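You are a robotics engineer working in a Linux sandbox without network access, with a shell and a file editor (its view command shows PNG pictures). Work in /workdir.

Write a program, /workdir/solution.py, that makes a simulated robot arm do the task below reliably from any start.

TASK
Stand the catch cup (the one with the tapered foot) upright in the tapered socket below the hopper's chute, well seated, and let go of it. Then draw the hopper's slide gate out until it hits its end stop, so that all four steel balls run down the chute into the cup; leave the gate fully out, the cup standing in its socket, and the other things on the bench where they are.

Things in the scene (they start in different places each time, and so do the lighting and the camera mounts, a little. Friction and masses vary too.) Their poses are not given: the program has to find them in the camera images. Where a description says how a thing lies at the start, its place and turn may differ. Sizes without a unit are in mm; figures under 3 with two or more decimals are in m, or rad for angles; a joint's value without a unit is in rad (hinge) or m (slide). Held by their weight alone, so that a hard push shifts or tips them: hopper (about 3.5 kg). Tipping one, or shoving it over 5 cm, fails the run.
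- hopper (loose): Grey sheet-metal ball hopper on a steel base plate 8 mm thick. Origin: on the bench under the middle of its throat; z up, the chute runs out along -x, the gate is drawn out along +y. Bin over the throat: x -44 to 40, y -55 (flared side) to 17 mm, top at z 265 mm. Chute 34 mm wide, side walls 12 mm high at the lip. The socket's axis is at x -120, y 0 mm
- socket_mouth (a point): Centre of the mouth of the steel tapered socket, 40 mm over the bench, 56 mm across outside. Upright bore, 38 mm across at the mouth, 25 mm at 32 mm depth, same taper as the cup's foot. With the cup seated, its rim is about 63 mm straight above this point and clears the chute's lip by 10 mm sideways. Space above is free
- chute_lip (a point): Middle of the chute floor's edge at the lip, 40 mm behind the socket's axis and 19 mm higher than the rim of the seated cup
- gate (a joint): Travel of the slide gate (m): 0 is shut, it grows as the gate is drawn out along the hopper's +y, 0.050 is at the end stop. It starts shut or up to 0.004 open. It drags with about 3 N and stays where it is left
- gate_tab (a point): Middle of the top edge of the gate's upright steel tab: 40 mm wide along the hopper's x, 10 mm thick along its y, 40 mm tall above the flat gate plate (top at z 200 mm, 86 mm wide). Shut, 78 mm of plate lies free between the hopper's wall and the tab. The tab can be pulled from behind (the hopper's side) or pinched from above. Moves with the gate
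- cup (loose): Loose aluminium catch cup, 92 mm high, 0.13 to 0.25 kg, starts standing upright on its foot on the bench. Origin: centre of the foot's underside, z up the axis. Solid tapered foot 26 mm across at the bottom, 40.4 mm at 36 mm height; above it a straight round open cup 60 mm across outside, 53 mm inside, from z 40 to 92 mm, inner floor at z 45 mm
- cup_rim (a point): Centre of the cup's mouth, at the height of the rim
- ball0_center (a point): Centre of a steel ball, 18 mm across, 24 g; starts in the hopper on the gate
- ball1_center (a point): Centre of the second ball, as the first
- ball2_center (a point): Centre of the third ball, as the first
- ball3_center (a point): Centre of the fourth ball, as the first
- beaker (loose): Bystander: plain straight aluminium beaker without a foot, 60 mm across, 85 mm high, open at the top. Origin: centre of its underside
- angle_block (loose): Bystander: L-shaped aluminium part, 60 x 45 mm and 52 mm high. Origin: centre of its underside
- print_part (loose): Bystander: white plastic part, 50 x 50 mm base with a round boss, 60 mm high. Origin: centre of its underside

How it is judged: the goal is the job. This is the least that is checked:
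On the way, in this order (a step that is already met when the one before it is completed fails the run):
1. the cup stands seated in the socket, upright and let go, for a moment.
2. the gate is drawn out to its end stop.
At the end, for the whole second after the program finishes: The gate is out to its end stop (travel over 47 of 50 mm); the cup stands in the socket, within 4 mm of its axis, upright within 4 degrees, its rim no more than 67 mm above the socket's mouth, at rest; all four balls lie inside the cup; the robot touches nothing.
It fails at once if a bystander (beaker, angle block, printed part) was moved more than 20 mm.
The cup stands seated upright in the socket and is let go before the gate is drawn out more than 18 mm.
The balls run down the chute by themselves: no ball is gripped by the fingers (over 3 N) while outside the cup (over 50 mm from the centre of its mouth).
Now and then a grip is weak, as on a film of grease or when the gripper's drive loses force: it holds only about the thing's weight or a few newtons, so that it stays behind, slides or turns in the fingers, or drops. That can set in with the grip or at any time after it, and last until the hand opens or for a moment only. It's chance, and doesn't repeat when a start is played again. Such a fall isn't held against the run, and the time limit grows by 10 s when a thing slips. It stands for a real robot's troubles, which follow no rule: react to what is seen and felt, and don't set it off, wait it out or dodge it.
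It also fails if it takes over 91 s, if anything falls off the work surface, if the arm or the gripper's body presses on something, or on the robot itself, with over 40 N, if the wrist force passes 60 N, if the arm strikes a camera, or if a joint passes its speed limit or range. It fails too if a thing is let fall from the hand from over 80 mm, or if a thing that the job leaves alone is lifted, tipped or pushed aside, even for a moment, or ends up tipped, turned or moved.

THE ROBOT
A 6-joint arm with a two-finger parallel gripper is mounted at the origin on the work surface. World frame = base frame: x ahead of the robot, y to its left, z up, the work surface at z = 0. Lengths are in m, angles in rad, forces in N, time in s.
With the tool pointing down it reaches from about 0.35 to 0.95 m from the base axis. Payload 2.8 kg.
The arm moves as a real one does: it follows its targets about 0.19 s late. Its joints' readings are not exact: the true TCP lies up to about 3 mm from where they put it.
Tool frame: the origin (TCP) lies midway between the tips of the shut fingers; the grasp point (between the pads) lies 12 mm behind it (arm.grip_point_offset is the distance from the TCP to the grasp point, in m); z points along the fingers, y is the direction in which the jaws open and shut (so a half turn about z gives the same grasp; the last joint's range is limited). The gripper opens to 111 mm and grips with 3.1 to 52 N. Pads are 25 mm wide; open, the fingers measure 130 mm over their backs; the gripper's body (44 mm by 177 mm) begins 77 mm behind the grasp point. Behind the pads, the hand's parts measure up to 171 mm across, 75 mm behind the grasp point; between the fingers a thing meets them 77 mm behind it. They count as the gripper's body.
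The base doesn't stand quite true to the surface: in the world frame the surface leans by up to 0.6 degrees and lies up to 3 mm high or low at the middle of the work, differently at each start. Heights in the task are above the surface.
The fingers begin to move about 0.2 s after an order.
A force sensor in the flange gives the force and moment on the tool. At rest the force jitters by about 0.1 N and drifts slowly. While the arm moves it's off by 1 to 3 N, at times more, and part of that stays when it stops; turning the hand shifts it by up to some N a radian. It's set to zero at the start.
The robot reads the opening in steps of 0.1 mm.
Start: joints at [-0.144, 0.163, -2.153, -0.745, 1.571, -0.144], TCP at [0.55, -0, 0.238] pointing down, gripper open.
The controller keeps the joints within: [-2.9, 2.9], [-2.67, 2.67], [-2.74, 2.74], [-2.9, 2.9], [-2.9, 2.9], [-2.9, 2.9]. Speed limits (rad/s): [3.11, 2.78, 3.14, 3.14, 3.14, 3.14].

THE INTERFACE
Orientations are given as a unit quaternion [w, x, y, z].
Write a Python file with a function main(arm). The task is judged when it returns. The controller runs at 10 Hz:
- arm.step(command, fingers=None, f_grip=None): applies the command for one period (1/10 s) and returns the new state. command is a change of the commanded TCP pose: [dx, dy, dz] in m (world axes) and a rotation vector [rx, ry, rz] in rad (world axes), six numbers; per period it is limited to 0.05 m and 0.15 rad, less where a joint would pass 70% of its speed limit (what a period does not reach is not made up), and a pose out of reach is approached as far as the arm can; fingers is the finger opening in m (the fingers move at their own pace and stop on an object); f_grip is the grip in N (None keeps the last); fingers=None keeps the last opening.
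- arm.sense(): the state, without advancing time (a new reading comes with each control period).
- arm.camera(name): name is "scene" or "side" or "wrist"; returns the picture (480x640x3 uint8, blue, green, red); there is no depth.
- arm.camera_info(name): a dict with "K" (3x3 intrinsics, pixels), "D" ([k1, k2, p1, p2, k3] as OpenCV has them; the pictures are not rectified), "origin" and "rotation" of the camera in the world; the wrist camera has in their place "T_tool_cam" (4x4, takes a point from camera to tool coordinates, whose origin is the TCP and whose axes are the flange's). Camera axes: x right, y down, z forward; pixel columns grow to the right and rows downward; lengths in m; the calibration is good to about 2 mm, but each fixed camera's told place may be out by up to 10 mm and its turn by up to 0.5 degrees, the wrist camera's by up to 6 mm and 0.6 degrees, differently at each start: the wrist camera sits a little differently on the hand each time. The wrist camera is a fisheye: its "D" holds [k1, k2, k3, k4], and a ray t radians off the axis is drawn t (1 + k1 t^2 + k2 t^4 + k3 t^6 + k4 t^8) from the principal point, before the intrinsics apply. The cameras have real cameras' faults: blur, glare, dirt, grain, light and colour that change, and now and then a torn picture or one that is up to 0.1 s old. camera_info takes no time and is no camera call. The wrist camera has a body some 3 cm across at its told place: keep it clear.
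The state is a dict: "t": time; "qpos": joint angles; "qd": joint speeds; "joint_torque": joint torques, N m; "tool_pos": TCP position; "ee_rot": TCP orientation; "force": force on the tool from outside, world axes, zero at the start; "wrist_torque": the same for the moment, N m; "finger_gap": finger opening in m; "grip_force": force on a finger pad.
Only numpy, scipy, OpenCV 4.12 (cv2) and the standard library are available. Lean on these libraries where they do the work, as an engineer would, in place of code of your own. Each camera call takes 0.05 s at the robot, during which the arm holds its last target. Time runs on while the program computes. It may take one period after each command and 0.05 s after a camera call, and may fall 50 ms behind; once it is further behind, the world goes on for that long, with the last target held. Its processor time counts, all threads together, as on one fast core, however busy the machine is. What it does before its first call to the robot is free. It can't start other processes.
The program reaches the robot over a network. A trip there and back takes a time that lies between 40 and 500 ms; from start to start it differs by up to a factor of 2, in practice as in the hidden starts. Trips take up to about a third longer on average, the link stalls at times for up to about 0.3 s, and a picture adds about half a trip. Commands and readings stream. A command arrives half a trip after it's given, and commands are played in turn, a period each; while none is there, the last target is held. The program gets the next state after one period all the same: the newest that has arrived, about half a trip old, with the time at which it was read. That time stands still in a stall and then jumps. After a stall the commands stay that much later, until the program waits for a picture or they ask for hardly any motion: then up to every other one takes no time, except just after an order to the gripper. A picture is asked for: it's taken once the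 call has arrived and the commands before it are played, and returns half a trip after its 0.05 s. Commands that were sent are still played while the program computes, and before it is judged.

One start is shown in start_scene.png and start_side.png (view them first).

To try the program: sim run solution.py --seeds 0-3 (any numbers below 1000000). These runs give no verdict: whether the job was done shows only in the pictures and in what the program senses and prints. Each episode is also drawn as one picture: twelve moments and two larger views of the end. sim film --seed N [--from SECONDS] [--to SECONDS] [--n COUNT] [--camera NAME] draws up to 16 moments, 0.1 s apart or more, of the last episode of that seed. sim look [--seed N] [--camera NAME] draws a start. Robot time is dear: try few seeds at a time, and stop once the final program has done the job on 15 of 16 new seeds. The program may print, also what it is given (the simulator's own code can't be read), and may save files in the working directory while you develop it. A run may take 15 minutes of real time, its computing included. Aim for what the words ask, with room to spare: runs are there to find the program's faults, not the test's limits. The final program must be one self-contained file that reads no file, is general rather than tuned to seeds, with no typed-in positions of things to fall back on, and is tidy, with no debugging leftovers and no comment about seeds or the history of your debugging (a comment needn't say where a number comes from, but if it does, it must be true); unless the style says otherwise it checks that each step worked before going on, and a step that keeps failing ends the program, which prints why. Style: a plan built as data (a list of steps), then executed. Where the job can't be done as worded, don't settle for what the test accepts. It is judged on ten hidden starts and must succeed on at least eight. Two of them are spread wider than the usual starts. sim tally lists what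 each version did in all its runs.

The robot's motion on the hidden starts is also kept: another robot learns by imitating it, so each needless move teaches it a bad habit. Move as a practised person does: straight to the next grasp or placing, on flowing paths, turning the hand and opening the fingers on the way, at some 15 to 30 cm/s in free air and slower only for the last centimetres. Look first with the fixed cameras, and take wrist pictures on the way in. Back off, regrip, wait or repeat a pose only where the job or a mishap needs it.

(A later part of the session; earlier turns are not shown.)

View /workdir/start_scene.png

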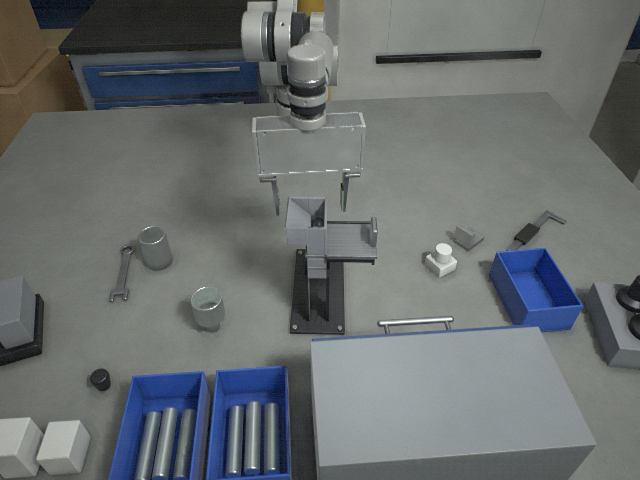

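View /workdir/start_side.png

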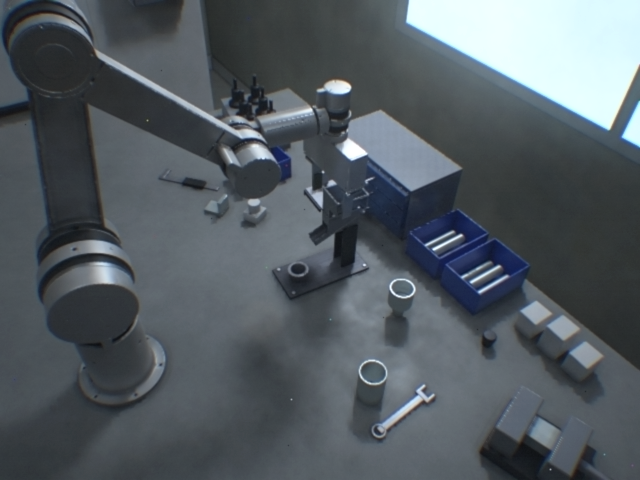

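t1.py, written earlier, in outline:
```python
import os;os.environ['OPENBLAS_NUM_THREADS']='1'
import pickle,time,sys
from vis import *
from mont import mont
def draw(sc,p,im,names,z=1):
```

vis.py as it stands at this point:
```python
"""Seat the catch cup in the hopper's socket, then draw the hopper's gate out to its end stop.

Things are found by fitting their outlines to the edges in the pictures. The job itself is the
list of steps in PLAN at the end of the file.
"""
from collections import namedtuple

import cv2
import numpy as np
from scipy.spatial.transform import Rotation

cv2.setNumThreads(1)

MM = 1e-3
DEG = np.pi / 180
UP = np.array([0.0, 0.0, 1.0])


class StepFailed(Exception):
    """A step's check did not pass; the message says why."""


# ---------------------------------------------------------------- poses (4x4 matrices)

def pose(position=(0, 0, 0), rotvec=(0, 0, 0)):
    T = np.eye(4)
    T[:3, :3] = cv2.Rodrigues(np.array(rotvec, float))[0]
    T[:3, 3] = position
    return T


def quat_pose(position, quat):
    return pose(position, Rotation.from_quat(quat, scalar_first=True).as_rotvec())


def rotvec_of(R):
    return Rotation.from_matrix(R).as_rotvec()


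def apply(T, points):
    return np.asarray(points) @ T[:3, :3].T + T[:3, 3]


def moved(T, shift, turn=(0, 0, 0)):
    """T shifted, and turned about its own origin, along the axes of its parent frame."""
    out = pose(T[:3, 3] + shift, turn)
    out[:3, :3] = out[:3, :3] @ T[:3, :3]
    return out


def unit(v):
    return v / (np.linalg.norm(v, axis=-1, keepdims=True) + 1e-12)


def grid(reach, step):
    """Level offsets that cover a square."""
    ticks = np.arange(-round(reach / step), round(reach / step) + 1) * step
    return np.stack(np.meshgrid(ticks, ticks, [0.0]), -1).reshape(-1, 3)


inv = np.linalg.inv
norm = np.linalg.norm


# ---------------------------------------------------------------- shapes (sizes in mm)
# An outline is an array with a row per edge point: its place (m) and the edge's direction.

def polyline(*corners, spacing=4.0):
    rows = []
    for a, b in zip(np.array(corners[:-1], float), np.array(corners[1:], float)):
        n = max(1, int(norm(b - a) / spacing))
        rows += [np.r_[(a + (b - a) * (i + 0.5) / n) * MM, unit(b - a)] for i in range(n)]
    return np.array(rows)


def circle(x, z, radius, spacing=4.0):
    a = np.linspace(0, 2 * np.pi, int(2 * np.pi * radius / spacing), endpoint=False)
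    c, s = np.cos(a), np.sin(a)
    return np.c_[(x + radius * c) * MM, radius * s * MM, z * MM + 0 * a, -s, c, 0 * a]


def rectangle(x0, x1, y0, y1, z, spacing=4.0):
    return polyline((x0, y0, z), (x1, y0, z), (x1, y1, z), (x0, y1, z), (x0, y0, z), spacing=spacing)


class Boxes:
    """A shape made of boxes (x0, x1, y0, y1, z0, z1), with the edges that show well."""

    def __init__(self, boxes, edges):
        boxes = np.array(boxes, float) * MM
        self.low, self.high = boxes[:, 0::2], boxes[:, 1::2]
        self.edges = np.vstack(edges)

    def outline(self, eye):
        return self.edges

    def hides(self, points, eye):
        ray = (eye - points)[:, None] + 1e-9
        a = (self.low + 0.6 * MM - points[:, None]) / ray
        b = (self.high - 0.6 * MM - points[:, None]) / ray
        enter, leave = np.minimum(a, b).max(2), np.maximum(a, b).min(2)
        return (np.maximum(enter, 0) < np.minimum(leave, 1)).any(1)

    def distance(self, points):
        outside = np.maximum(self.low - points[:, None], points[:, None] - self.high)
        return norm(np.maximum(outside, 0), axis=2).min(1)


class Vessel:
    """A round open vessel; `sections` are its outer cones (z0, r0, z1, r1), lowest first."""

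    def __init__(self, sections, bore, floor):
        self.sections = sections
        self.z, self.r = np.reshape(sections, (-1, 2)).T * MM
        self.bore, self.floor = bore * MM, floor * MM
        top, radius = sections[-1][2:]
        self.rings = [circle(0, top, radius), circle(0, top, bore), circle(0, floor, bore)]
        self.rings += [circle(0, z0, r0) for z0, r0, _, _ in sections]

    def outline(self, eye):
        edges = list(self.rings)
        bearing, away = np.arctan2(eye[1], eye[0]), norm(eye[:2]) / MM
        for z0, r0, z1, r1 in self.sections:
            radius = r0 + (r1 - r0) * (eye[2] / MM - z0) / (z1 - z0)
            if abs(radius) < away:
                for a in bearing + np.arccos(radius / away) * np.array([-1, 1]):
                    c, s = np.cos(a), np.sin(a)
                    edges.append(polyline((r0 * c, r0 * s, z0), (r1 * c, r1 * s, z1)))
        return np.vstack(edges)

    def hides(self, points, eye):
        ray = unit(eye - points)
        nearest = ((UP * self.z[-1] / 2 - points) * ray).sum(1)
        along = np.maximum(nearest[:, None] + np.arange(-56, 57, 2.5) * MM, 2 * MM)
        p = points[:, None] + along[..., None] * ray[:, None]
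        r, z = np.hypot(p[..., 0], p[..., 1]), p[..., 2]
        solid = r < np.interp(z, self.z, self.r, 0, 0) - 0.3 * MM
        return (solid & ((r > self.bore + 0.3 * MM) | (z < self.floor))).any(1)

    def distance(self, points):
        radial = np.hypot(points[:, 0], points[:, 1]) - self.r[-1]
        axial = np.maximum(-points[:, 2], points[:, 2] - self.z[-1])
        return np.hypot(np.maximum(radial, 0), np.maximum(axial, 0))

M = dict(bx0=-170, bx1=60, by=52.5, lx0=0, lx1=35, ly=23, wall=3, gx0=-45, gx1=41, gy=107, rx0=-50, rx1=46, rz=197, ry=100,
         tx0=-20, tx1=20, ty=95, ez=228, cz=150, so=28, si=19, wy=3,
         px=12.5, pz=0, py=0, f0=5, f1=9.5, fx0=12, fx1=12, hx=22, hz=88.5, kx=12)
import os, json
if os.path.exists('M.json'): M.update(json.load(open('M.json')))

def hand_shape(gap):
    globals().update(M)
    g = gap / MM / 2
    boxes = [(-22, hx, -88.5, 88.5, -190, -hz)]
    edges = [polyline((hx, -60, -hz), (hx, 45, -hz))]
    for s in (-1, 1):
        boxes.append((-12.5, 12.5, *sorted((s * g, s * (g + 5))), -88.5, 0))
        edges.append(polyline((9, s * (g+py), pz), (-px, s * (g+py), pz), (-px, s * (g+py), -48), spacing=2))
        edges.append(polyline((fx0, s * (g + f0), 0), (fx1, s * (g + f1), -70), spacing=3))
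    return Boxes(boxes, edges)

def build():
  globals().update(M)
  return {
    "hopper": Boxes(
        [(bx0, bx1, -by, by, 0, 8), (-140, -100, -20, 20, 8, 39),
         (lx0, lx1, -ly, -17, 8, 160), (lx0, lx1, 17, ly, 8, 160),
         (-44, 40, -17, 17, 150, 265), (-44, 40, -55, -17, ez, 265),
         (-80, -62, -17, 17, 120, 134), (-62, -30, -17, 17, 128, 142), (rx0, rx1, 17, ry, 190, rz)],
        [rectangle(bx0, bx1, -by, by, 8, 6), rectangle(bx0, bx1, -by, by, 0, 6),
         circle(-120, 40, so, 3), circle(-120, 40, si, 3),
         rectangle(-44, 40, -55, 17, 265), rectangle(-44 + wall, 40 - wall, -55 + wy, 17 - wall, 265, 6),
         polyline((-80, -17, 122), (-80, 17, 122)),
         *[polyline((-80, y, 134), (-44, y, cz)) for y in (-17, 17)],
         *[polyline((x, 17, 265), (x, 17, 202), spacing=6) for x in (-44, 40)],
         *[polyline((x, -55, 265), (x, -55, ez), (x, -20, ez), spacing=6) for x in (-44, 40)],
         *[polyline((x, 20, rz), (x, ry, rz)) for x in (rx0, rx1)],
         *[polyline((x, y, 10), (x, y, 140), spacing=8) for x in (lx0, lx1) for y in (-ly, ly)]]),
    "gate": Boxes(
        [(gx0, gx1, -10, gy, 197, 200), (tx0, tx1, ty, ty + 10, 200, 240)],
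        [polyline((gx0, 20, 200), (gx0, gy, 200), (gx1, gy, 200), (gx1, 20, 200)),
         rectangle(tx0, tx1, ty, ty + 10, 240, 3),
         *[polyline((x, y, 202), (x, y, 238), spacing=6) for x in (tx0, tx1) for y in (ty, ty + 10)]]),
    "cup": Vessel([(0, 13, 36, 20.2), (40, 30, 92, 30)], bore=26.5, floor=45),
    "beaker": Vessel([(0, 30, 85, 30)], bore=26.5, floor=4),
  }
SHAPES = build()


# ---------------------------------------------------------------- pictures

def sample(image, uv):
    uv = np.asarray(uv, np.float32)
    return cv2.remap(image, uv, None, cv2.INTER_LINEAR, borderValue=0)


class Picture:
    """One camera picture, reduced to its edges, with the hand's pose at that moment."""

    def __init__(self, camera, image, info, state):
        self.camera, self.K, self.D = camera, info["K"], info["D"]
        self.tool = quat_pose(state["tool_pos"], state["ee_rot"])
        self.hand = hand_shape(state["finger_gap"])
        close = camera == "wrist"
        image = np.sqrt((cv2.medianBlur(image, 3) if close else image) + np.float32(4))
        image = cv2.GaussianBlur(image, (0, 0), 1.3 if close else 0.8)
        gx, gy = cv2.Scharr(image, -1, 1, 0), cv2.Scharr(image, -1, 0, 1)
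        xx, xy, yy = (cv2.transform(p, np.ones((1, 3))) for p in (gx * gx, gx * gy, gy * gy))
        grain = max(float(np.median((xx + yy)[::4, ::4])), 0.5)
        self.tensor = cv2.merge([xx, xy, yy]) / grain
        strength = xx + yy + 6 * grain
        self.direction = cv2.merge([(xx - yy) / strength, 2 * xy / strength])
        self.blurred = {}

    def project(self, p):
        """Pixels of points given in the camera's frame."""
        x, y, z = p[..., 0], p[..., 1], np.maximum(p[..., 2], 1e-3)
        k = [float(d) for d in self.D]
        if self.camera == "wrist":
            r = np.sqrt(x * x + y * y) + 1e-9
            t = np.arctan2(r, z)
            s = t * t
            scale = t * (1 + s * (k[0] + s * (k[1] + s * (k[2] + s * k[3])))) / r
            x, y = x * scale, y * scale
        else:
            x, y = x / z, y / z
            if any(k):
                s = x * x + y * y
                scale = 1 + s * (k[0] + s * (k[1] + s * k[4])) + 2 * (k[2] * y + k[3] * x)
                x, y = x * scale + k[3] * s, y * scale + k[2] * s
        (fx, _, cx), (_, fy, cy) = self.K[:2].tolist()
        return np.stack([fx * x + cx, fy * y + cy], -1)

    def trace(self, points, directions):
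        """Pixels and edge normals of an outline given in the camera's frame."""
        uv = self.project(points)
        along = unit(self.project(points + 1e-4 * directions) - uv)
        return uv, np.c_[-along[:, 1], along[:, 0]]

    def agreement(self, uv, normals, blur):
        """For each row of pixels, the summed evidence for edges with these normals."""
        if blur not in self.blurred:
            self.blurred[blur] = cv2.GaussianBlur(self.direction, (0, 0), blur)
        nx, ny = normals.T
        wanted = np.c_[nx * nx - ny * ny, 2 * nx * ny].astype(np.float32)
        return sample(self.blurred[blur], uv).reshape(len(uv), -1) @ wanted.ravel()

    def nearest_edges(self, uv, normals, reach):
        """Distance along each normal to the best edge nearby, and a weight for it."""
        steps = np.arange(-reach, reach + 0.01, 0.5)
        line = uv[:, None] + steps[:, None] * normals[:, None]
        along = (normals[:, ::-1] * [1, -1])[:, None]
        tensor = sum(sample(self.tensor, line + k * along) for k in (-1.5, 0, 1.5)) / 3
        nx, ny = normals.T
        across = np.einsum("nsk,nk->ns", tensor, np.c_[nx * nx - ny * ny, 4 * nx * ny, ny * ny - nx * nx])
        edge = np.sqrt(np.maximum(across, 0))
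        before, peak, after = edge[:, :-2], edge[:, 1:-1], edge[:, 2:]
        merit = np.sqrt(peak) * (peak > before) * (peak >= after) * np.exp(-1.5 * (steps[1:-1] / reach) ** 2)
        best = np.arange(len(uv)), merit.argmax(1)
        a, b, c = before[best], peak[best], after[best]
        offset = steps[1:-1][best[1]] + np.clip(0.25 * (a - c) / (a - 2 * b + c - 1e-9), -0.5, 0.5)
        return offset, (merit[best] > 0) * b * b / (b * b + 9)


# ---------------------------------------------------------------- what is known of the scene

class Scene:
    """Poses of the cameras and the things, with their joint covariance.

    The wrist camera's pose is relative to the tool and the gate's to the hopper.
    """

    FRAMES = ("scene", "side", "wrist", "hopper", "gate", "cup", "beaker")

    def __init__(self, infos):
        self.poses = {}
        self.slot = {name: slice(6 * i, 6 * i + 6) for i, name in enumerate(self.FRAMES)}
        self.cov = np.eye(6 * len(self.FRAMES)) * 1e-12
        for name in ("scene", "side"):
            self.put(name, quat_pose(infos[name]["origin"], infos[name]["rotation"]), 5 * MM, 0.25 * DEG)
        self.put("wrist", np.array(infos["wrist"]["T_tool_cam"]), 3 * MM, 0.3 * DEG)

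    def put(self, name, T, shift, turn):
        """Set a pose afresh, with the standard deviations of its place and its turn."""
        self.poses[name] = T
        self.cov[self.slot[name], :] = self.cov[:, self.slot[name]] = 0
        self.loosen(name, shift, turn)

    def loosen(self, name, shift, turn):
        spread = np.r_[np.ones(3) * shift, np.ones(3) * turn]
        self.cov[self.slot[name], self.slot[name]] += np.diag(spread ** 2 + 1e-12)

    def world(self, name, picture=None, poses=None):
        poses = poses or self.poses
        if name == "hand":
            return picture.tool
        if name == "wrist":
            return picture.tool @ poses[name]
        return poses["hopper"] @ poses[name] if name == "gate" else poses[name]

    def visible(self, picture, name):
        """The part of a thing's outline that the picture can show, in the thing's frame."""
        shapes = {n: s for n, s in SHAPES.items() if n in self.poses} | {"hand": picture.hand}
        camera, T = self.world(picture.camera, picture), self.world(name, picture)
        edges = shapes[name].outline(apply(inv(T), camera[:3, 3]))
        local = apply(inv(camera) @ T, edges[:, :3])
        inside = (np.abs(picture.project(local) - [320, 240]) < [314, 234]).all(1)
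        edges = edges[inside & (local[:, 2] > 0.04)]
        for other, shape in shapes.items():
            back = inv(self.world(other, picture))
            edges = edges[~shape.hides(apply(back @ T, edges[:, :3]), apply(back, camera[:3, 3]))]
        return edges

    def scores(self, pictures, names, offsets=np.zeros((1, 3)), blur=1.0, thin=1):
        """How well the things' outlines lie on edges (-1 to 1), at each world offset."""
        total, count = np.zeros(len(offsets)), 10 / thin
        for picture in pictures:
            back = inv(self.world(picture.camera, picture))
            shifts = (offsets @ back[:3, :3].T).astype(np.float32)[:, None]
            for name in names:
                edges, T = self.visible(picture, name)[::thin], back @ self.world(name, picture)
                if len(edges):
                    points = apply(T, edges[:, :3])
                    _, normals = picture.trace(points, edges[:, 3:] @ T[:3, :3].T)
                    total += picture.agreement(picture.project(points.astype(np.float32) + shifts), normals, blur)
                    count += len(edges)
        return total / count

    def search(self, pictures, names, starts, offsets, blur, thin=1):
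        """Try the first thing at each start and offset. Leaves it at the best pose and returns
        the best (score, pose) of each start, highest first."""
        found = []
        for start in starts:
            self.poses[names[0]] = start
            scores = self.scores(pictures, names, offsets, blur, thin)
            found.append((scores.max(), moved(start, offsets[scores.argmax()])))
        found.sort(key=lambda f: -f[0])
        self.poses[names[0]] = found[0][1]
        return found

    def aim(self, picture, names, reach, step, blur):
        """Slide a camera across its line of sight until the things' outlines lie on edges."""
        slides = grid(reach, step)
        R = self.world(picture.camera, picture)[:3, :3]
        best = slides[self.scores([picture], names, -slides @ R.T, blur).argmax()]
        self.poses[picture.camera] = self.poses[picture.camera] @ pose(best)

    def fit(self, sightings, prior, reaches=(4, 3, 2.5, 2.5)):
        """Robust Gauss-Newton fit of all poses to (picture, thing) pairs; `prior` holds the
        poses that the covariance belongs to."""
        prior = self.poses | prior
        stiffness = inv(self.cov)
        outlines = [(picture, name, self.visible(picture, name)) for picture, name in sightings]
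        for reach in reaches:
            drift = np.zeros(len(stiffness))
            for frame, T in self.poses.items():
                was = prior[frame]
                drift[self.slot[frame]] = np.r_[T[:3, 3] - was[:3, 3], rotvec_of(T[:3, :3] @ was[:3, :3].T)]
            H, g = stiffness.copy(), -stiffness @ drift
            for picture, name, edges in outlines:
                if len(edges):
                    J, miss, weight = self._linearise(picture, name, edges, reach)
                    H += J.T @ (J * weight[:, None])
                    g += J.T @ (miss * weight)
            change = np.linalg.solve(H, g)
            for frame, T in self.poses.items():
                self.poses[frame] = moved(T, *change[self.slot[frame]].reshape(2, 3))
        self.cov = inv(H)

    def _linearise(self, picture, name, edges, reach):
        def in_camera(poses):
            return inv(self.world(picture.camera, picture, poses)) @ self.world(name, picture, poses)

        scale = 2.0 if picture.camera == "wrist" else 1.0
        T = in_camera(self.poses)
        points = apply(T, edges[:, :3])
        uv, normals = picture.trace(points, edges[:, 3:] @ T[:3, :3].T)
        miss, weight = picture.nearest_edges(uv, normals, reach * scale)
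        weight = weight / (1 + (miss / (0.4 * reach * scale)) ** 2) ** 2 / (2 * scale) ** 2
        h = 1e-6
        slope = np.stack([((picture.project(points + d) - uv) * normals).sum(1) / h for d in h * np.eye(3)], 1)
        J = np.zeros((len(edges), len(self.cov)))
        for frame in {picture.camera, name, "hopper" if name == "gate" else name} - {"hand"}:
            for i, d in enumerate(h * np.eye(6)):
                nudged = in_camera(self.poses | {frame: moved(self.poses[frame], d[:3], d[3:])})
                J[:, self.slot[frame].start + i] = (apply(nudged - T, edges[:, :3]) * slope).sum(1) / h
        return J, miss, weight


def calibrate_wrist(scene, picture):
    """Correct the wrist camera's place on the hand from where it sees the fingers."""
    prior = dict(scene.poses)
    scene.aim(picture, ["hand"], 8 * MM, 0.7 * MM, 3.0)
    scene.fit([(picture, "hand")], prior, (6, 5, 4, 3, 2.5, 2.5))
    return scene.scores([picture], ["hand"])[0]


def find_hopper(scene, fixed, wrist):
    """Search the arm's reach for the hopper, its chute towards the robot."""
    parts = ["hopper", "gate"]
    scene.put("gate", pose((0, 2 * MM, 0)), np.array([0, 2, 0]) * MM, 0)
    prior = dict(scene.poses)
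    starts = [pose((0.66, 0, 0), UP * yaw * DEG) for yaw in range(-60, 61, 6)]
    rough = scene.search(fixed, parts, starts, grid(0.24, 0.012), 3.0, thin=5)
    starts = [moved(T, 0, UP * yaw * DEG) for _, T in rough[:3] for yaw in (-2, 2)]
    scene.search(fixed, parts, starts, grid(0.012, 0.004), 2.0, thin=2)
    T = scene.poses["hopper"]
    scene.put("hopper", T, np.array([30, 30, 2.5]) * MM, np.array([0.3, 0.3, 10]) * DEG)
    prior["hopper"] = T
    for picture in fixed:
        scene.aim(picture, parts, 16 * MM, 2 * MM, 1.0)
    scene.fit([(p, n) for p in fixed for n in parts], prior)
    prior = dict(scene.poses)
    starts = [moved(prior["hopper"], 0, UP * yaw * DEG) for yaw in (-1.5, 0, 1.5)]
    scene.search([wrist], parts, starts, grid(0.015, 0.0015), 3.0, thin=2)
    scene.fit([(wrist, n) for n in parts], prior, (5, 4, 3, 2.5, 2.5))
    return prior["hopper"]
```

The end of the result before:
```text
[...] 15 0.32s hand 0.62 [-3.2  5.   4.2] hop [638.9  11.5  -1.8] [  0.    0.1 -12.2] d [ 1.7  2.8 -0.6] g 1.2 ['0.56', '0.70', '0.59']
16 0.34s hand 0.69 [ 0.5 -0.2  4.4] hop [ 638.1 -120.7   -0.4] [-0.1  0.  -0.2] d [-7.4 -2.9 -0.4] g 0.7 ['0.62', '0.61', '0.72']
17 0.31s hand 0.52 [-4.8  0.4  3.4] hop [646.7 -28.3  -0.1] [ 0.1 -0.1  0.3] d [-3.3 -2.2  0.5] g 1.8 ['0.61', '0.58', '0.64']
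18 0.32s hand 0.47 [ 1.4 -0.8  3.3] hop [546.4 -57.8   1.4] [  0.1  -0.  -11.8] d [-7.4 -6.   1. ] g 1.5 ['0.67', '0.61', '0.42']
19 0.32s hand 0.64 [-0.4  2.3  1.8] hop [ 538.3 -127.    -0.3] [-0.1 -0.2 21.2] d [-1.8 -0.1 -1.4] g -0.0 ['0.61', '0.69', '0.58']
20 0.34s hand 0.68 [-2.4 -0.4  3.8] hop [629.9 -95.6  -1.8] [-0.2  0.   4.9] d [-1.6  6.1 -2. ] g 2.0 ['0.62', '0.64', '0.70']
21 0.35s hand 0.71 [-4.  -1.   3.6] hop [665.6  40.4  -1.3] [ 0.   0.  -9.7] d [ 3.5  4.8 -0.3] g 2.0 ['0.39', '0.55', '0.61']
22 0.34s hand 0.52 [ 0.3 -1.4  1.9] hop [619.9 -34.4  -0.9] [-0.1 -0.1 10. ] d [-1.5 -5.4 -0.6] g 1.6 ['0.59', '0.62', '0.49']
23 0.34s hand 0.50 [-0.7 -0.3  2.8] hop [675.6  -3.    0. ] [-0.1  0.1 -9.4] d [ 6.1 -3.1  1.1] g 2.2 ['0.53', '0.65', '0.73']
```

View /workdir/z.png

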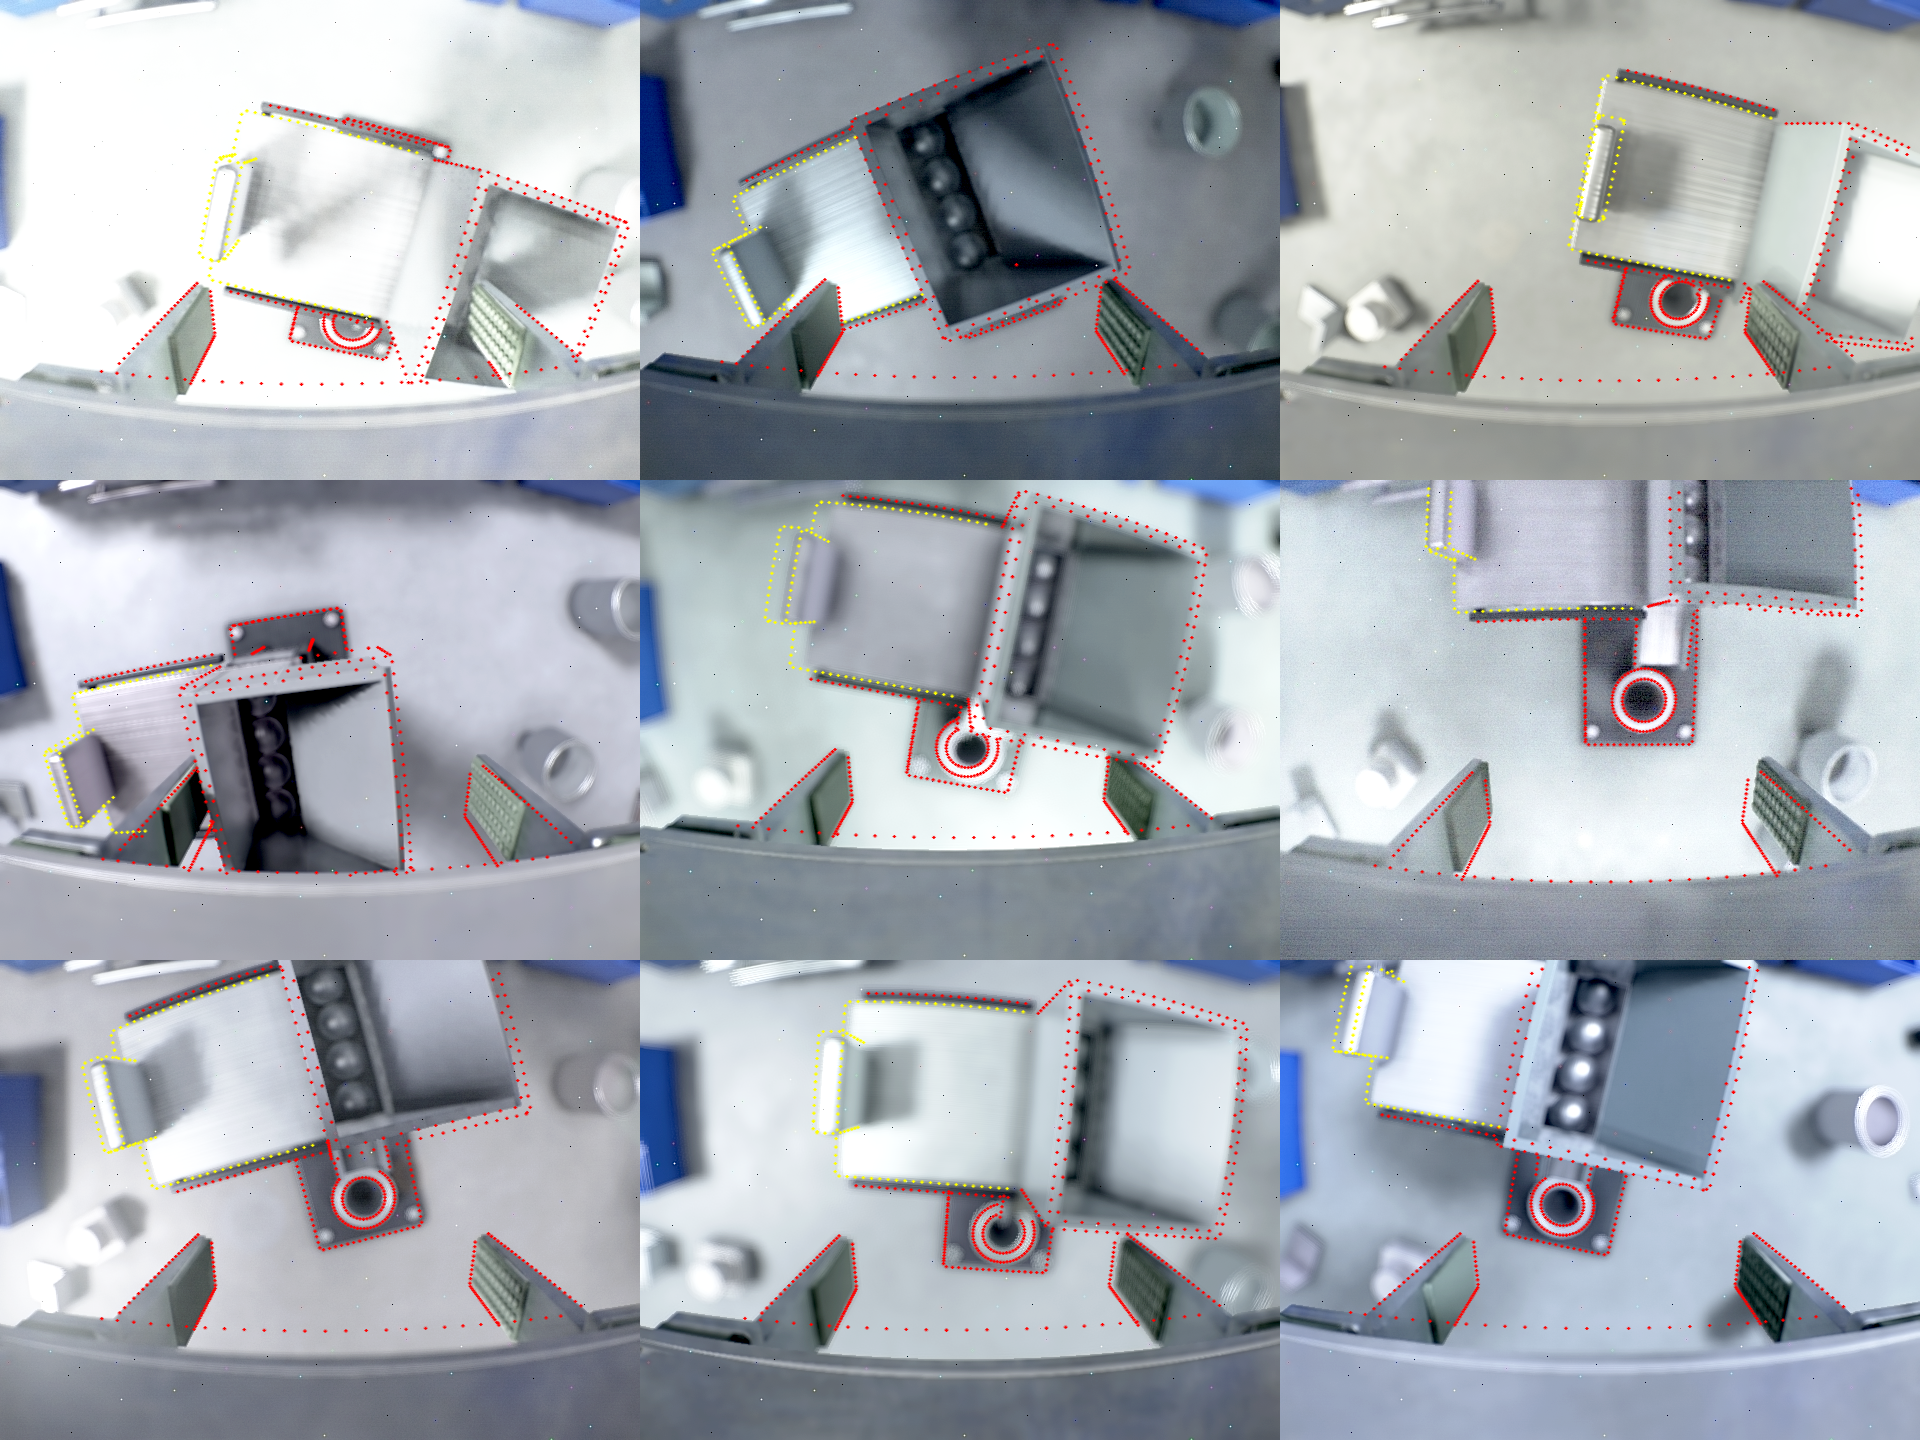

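```bash
cd /workdir; python3 - <<'E'
s=open('vis.py').read()
s=s.replace("int(norm(b - a) / spacing))","int(norm(b - a) / spacing + 0.313))").replace("kx=12)","kx=12, pyl=0.3, pyr=1.3, pxl=12.5,pxr=12.5,tt=10,fy=-55,ox0=-44,ox1=40,oy=17)").replace("hx=22,","hx=17.5,")
s=s.replace("        edges.append(polyline((9,","        py,px=(pyl,pxl) if s<0 else (pyr,pxr)\n        edges.append(polyline((9,")
s=s.replace("ty + 10","ty + tt").replace("rectangle(-44, 40, -55, 17, 265)","rectangle(ox0, ox1, fy, oy, 265)")
s=s.replace("f0=5, f1=9.5, fx0=12, fx1=12","f0=5, f1=9.5, fx0=10.5, fx1=11")
open('vis.py','w').write(s)
E
cat > ba.py <<'E'
from t1 import *
import vis,json,io,contextlib
keys='bx0 bx1 by lx0 lx1 ly wall wy gx0 gx1 gy rx0 rx1 rz tx0 tx1 ty tt ez cz fy ox0 ox1 oy pyl pyr pxl pxr f0 f1 fx0 fx1 hx'.split()
for it in range(6):
    H=np.eye(len(keys))/1.5**2;g=np.zeros(len(keys));buf=io.StringIO()
    for s in range(24):
        with contextlib.redirect_stdout(buf): d,P,sc=go(s)
        def allo(): 
            S=vis.build();S['hand']=vis.hand_shape(d['state']['finger_gap']);return {n:S[n].edges for n in('hopper','gate','hand')}
        if s==0:
            E0=allo();dE=[]
            for k in keys:
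                vis.M[k]+=1e-4;E=allo();vis.M[k]-=1e-4;dE.append({n:E[n]-E0[n] for n in E})
        p0=Scene(d['info']);T=sc.poses['hopper'];p0.put('hopper',pose((*T[:2,3],0),UP*rotvec_of(T[:3,:3])),np.array([30,30,2])*MM,np.array([.3,.3,10])*DEG);p0.put('gate',pose((0,.002,0)),np.array([0,1.3,0])*MM,0)
        A=inv(p0.cov);dr=np.zeros(42)
        for f,T in sc.poses.items(): w=p0.poses[f];dr[sc.slot[f]]=np.r_[T[:3,3]-w[:3,3],rotvec_of(T[:3,:3]@w[:3,:3].T)]
        a=-A@dr;B=np.zeros((42,len(keys)))
        for c,p in P.items():
            for n in ['hopper','gate']+['hand']*(c=='wrist'):
                e=sc.visible(p,n)
                if not len(e):continue
                idx=norm(e[:,None]-E0[n],axis=2).argmin(1)
                J,m,w=sc._linearise(p,n,e,4 if it<2 else 2.5);T=inv(sc.world(c,p))@sc.world(n,p)
                uv,nr=p.trace(apply(T,e[:,:3]),e[:,3:]@T[:3,:3].T)
                Jm=np.stack([((p.project(apply(T,e[:,:3]+x[n][idx,:3]))-uv)*nr).sum(1)/1e-4 for x in dE],1)
                A+=J.T@(J*w[:,None]);a+=J.T@(m*w);B+=J.T@(Jm*w[:,None]);H+=Jm.T@(Jm*w[:,None]);g+=Jm.T@(m*w)
        H-=B.T@np.linalg.solve(A,B);g-=B.T@np.linalg.solve(A,a)
    x=np.linalg.solve(H,g)
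    for k,v in zip(keys,x):vis.M[k]+=float(v)
    vis.SHAPES.update(vis.build());print({k:round(vis.M[k],1) for k in keys})
print(buf.getvalue());json.dump(vis.M,open('M.json','w'))
E
python3 ba.py; python3 t1.py >/dev/null
```

View /workdir/z.png

```text
{'bx0': -170.2, 'bx1': 62.1, 'by': 53.8, 'lx0': -0.7, 'lx1': 36.4, 'ly': 22.9, 'wall': 3.3, 'wy': 2.9, 'gx0': -45.3, 'gx1': 41.1, 'gy': 106.3, 'rx0': -50.4, 'rx1': 46.1, 'rz': 195.5, 'tx0': -20.4, 'tx1': 18.7, 'ty': 95.6, 'tt': 9.3, 'ez': 227.0, 'cz': 149.1, 'fy': -54.4, 'ox0': -43.7, 'ox1': 40.0, 'oy': 17.0, 'pyl': 0.1, 'pyr': 1.3, 'pxl': 13.0, 'pxr': 12.5, 'f0': 4.5, 'f1': 9.5, 'fx0': 10.1, 'fx1': 10.2, 'hx': 16.4}
{'bx0': -170.3, 'bx1': 63.7, 'by': 54.6, 'lx0': -1.0, 'lx1': 37.0, 'ly': 22.8, 'wall': 3.6, 'wy': 2.9, 'gx0': -45.4, 'gx1': 41.1, 'gy': 106.0, 'rx0': -50.9, 'rx1': 46.6, 'rz': 194.1, 'tx0': -20.7, 'tx1': 18.0, 'ty': 96.0, 'tt': 8.8, 'ez': 226.7, 'cz': 148.5, 'fy': -54.0, 'ox0': -43.5, 'ox1': 40.0, 'oy': 17.0, 'pyl': -0.0, 'pyr': 1.3, 'pxl': 13.0, 'pxr': 12.5, 'f0': 4.5, 'f1': 9.8, 'fx0': 10.2, 'fx1': 10.0, 'hx': 15.9}
{'bx0': -170.3, 'bx1': 64.2, 'by': 54.9, 'lx0': -0.8, 'lx1': 36.9, 'ly': 22.9, 'wall': 3.9, 'wy': 2.7, 'gx0': -45.5, 'gx1': 41.2, 'gy': 105.8, 'rx0': -51.3, 'rx1': 46.9, 'rz': 193.4, 'tx0': -20.9, 'tx1': 17.8, 'ty': 96.2, 'tt': 8.6, 'ez': 226.5, 'cz': 148.1, 'fy': -53.9, 'ox0': -43.4, 'ox1': 40.1, 'oy': 16.9, 'pyl': 0.1, 'pyr': 1.3, 'pxl': 13.0, 'pxr': 12.5, 'f0': 4.6, 'f1': 9.9, 'fx0': 10.3, 'fx1': 9.9, 'hx': 15.6}
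{'bx0': -170.3, 'bx1': 64.5, 'by': 55.1, 'lx0': -0.7, 'lx1': 36.8, 'ly': 22.9, 'wall': 4.1, 'wy': 2.6, 'gx0': -45.5, 'gx1': 41.1, 'gy': 105.6, 'rx0': -51.5, 'rx1': 47.2, 'rz': 192.9, 'tx0': -21.0, 'tx1': 17.7, 'ty': 96.1, 'tt': 8.5, 'ez': 226.4, 'cz': 147.8, 'fy': -53.8, 'ox0': -43.4, 'ox1': 40.1, 'oy': 16.9, 'pyl': 0.1, 'pyr': 1.3, 'pxl': 13.0, 'pxr': 12.5, 'f0': 4.6, 'f1': 9.9, 'fx0': 10.3, 'fx1': 9.9, 'hx': 15.5}
{'bx0': -170.3, 'bx1': 64.7, 'by': 55.2, 'lx0': -0.7, 'lx1': 36.7, 'ly': 22.9, 'wall': 4.3, 'wy': 2.4, 'gx0': -45.5, 'gx1': 41.0, 'gy': 105.4, 'rx0': -51.6, 'rx1': 47.3, 'rz': 192.7, 'tx0': -21.2, 'tx1': 17.5, 'ty': 96.1, 'tt': 8.3, 'ez': 226.4, 'cz': 147.5, 'fy': -53.7, 'ox0': -43.4, 'ox1': 40.1, 'oy': 16.8, 'pyl': 0.2, 'pyr': 1.3, 'pxl': 13.1, 'pxr': 12.5, 'f0': 4.5, 'f1': 9.9, 'fx0': 10.4, 'fx1': 9.8, 'hx': 15.2}
{'bx0': -170.3, 'bx1': 64.9, 'by': 55.3, 'lx0': -0.6, 'lx1': 36.6, 'ly': 22.9, 'wall': 4.4, 'wy': 2.2, 'gx0': -45.5, 'gx1': 41.0, 'gy': 105.3, 'rx0': -51.7, 'rx1': 47.4, 'rz': 192.6, 'tx0': -21.4, 'tx1': 17.4, 'ty': 96.2, 'tt': 8.2, 'ez': 226.3, 'cz': 147.2, 'fy': -53.5, 'ox0': -43.4, 'ox1': 40.1, 'oy': 16.8, 'pyl': 0.1, 'pyr': 1.3, 'pxl': 13.1, 'pxr': 12.5, 'f0': 4.6, 'f1': 9.9, 'fx0': 10.5, 'fx1': 9.8, 'hx': 15.2}
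0 0.34s hand 0.65 [ 3.2 -0.3  0.3] hop [568.7 -50.2   1.8] [  0.5   0.1 -13.8] d [6.6 1.9 1.4] g 3.3 ['0.52', '0.66', '0.59']
1 0.34s hand 0.74 [-1.4  2.7  3.8] hop [589.8  13.1  -0.2] [ 0.1  0.2 21. ] d [-9.   6.1  1.2] g 1.9 ['0.69', '0.62', '0.43']
2 0.35s hand 0.74 [ 1.2 -2.   1.1] hop [588.2 -88.7  -1.5] [  0.4  -0.1 -10.9] d [-6.  -5.2 -1.3] g 2.3 ['0.66', '0.65', '0.68']
3 0.34s hand 0.55 [ 0.5  1.2 -1.7] hop [556.3  32.3  -1.1] [-0.1 -0.3  7.6] d [-3.5  1.3  0.4] g 1.2 ['0.66', '0.60', '0.64']
4 0.35s hand 0.78 [-4.8 -0.3 -2.9] hop [613.3 -24.1  -1.4] [  0.1   0.2 -11.1] d [ 5.6  3.9 -1.4] g 2.3 ['0.67', '0.63', '0.60']
5 0.35s hand 0.73 [-7.3 -1.  -1.3] hop [565.   27.5  -2.8] [  0.1   0.2 -12.7] d [-2.5  2.1 -2.9] g 2.6 ['0.53', '0.63', '0.65']
6 0.35s hand 0.63 [-0.1 -0.6  1.1] hop [668.6 -30.2   0.7] [ 0.2  0.3 -0.6] d [-6.2 -1.7  0.3] g 2.5 ['0.59', '0.63', '0.74']
7 0.35s hand 0.60 [0.2 2.4 1.2] hop [664.  -41.6  -1.1] [ 0.3  0.1 -5.8] d [ 4.2 -4.7 -0.8] g 1.7 ['0.59', '0.62', '0.80']
8 0.34s hand 0.55 [ 1.2  1.9 -1. ] hop [559.4  68.4   0.3] [-0.1  0.2 14.9] d [-7.2  5.9  1.3] g 2.7 ['0.66', '0.67', '0.70']
9 0.32s hand 0.59 [ 1.  -0.5 -1.1] hop [646.3   0.5  -0.9] [ 0.   0.1 14.7] d [ 4.5 -6.3 -0.2] g 2.3 ['0.62', '0.72', '0.80']
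10 0.34s hand 0.80 [-0.3  2.6 -0.1] hop [592.8  -2.6  -0.4] [ 0.4  0.2 -9.1] d [ -6.4 -10.4  -0.8] g 2.9 ['0.66', '0.66', '0.48']
11 0.34s hand 0.75 [ 1.5 -1.7  0. ] hop [642.1  45.2  -1.1] [-0.1  0.  17.2] d [-3.2  4.1 -1.6] g 2.1 ['0.60', '0.64', '0.70']
12 0.33s hand 0.65 [-0.9  2.1 -0.5] hop [634.2  73.9  -0.4] [-0.3 -0.2 -7.7] d [ 2.2 -3.9  0.8] g 2.1 ['0.56', '0.67', '0.81']
13 0.35s hand 0.57 [ 0.4 -1.3  0.5] hop [616.6 -39.8  -0. ] [ 0.1  0.3 -4.9] d [ 4.7 -0.7  0.5] g 1.0 ['0.67', '0.68', '0.69']
14 0.35s hand 0.53 [ 3.4 -1.3  1.3] hop [659.8 -64.1  -0.9] [-0.  -0.3 18. ] d [ 4.6 -2.9  0.2] g 2.0 ['0.49', '0.72', '0.78']
15 0.35s hand 0.62 [0.8 6.  1.5] hop [641.    7.8  -2.7] [  0.1   0.1 -12.4] d [ 3.2 -1.  -2. ] g 0.2 ['0.60', '0.70', '0.75']
16 0.34s hand 0.62 [3.1 2.3 0.4] hop [ 639.9 -123.1    2. ] [-0.1  0.1 -1.3] d [-3.4 -4.5  3.1] g 2.4 ['0.67', '0.63', '0.77']
17 0.35s hand 0.66 [-2.7  2.9  0.3] hop [648.1 -29.9   0.9] [ 0.2 -0.1 -0.5] d [-3.5 -3.2  1. ] g 1.9 ['0.67', '0.61', '0.69']
18 0.34s hand 0.56 [5.  0.4 1.1] hop [549.6 -59.9   1.7] [  0.1  -0.3 -11.8] d [ 0.5 -8.6  2.4] g 2.2 ['0.68', '0.64', '0.55']
19 0.35s hand 0.70 [-0.8  1.6  2.2] hop [ 536.4 -125.5   -1.9] [ 0.2 -0.3 20.7] d [-0.4  0.8 -1.4] g 0.4 ['0.66', '0.71', '0.64']
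20 0.35s hand 0.59 [-0.7  1.4 -0.7] hop [632.5 -96.9   1.7] [-0.2 -0.2  4.9] d [-0.1  4.3  1.5] g 2.4 ['0.69', '0.68', '0.72']
21 0.35s hand 0.62 [-1.8  1.7  1.4] hop [668.4  38.3  -1. ] [ -0.2   0.2 -10.5] d [ 3.6  0.9 -0. ] g 2.1 ['0.43', '0.57', '0.76']
22 0.35s hand 0.74 [-1.4 -1.   1. ] hop [617.5 -34.6  -2.1] [-0.2  0.1  9.7] d [-0.3 -5.1 -1.2] g 1.1 ['0.64', '0.62', '0.55']
23 0.37s hand 0.63 [1.5 1.2 1.2] hop [678.1  -4.    1.1] [ -0.2   0.1 -10. ] d [ 7.  -4.5  2.1] g 2.8 ['0.55', '0.64', '0.81']
```

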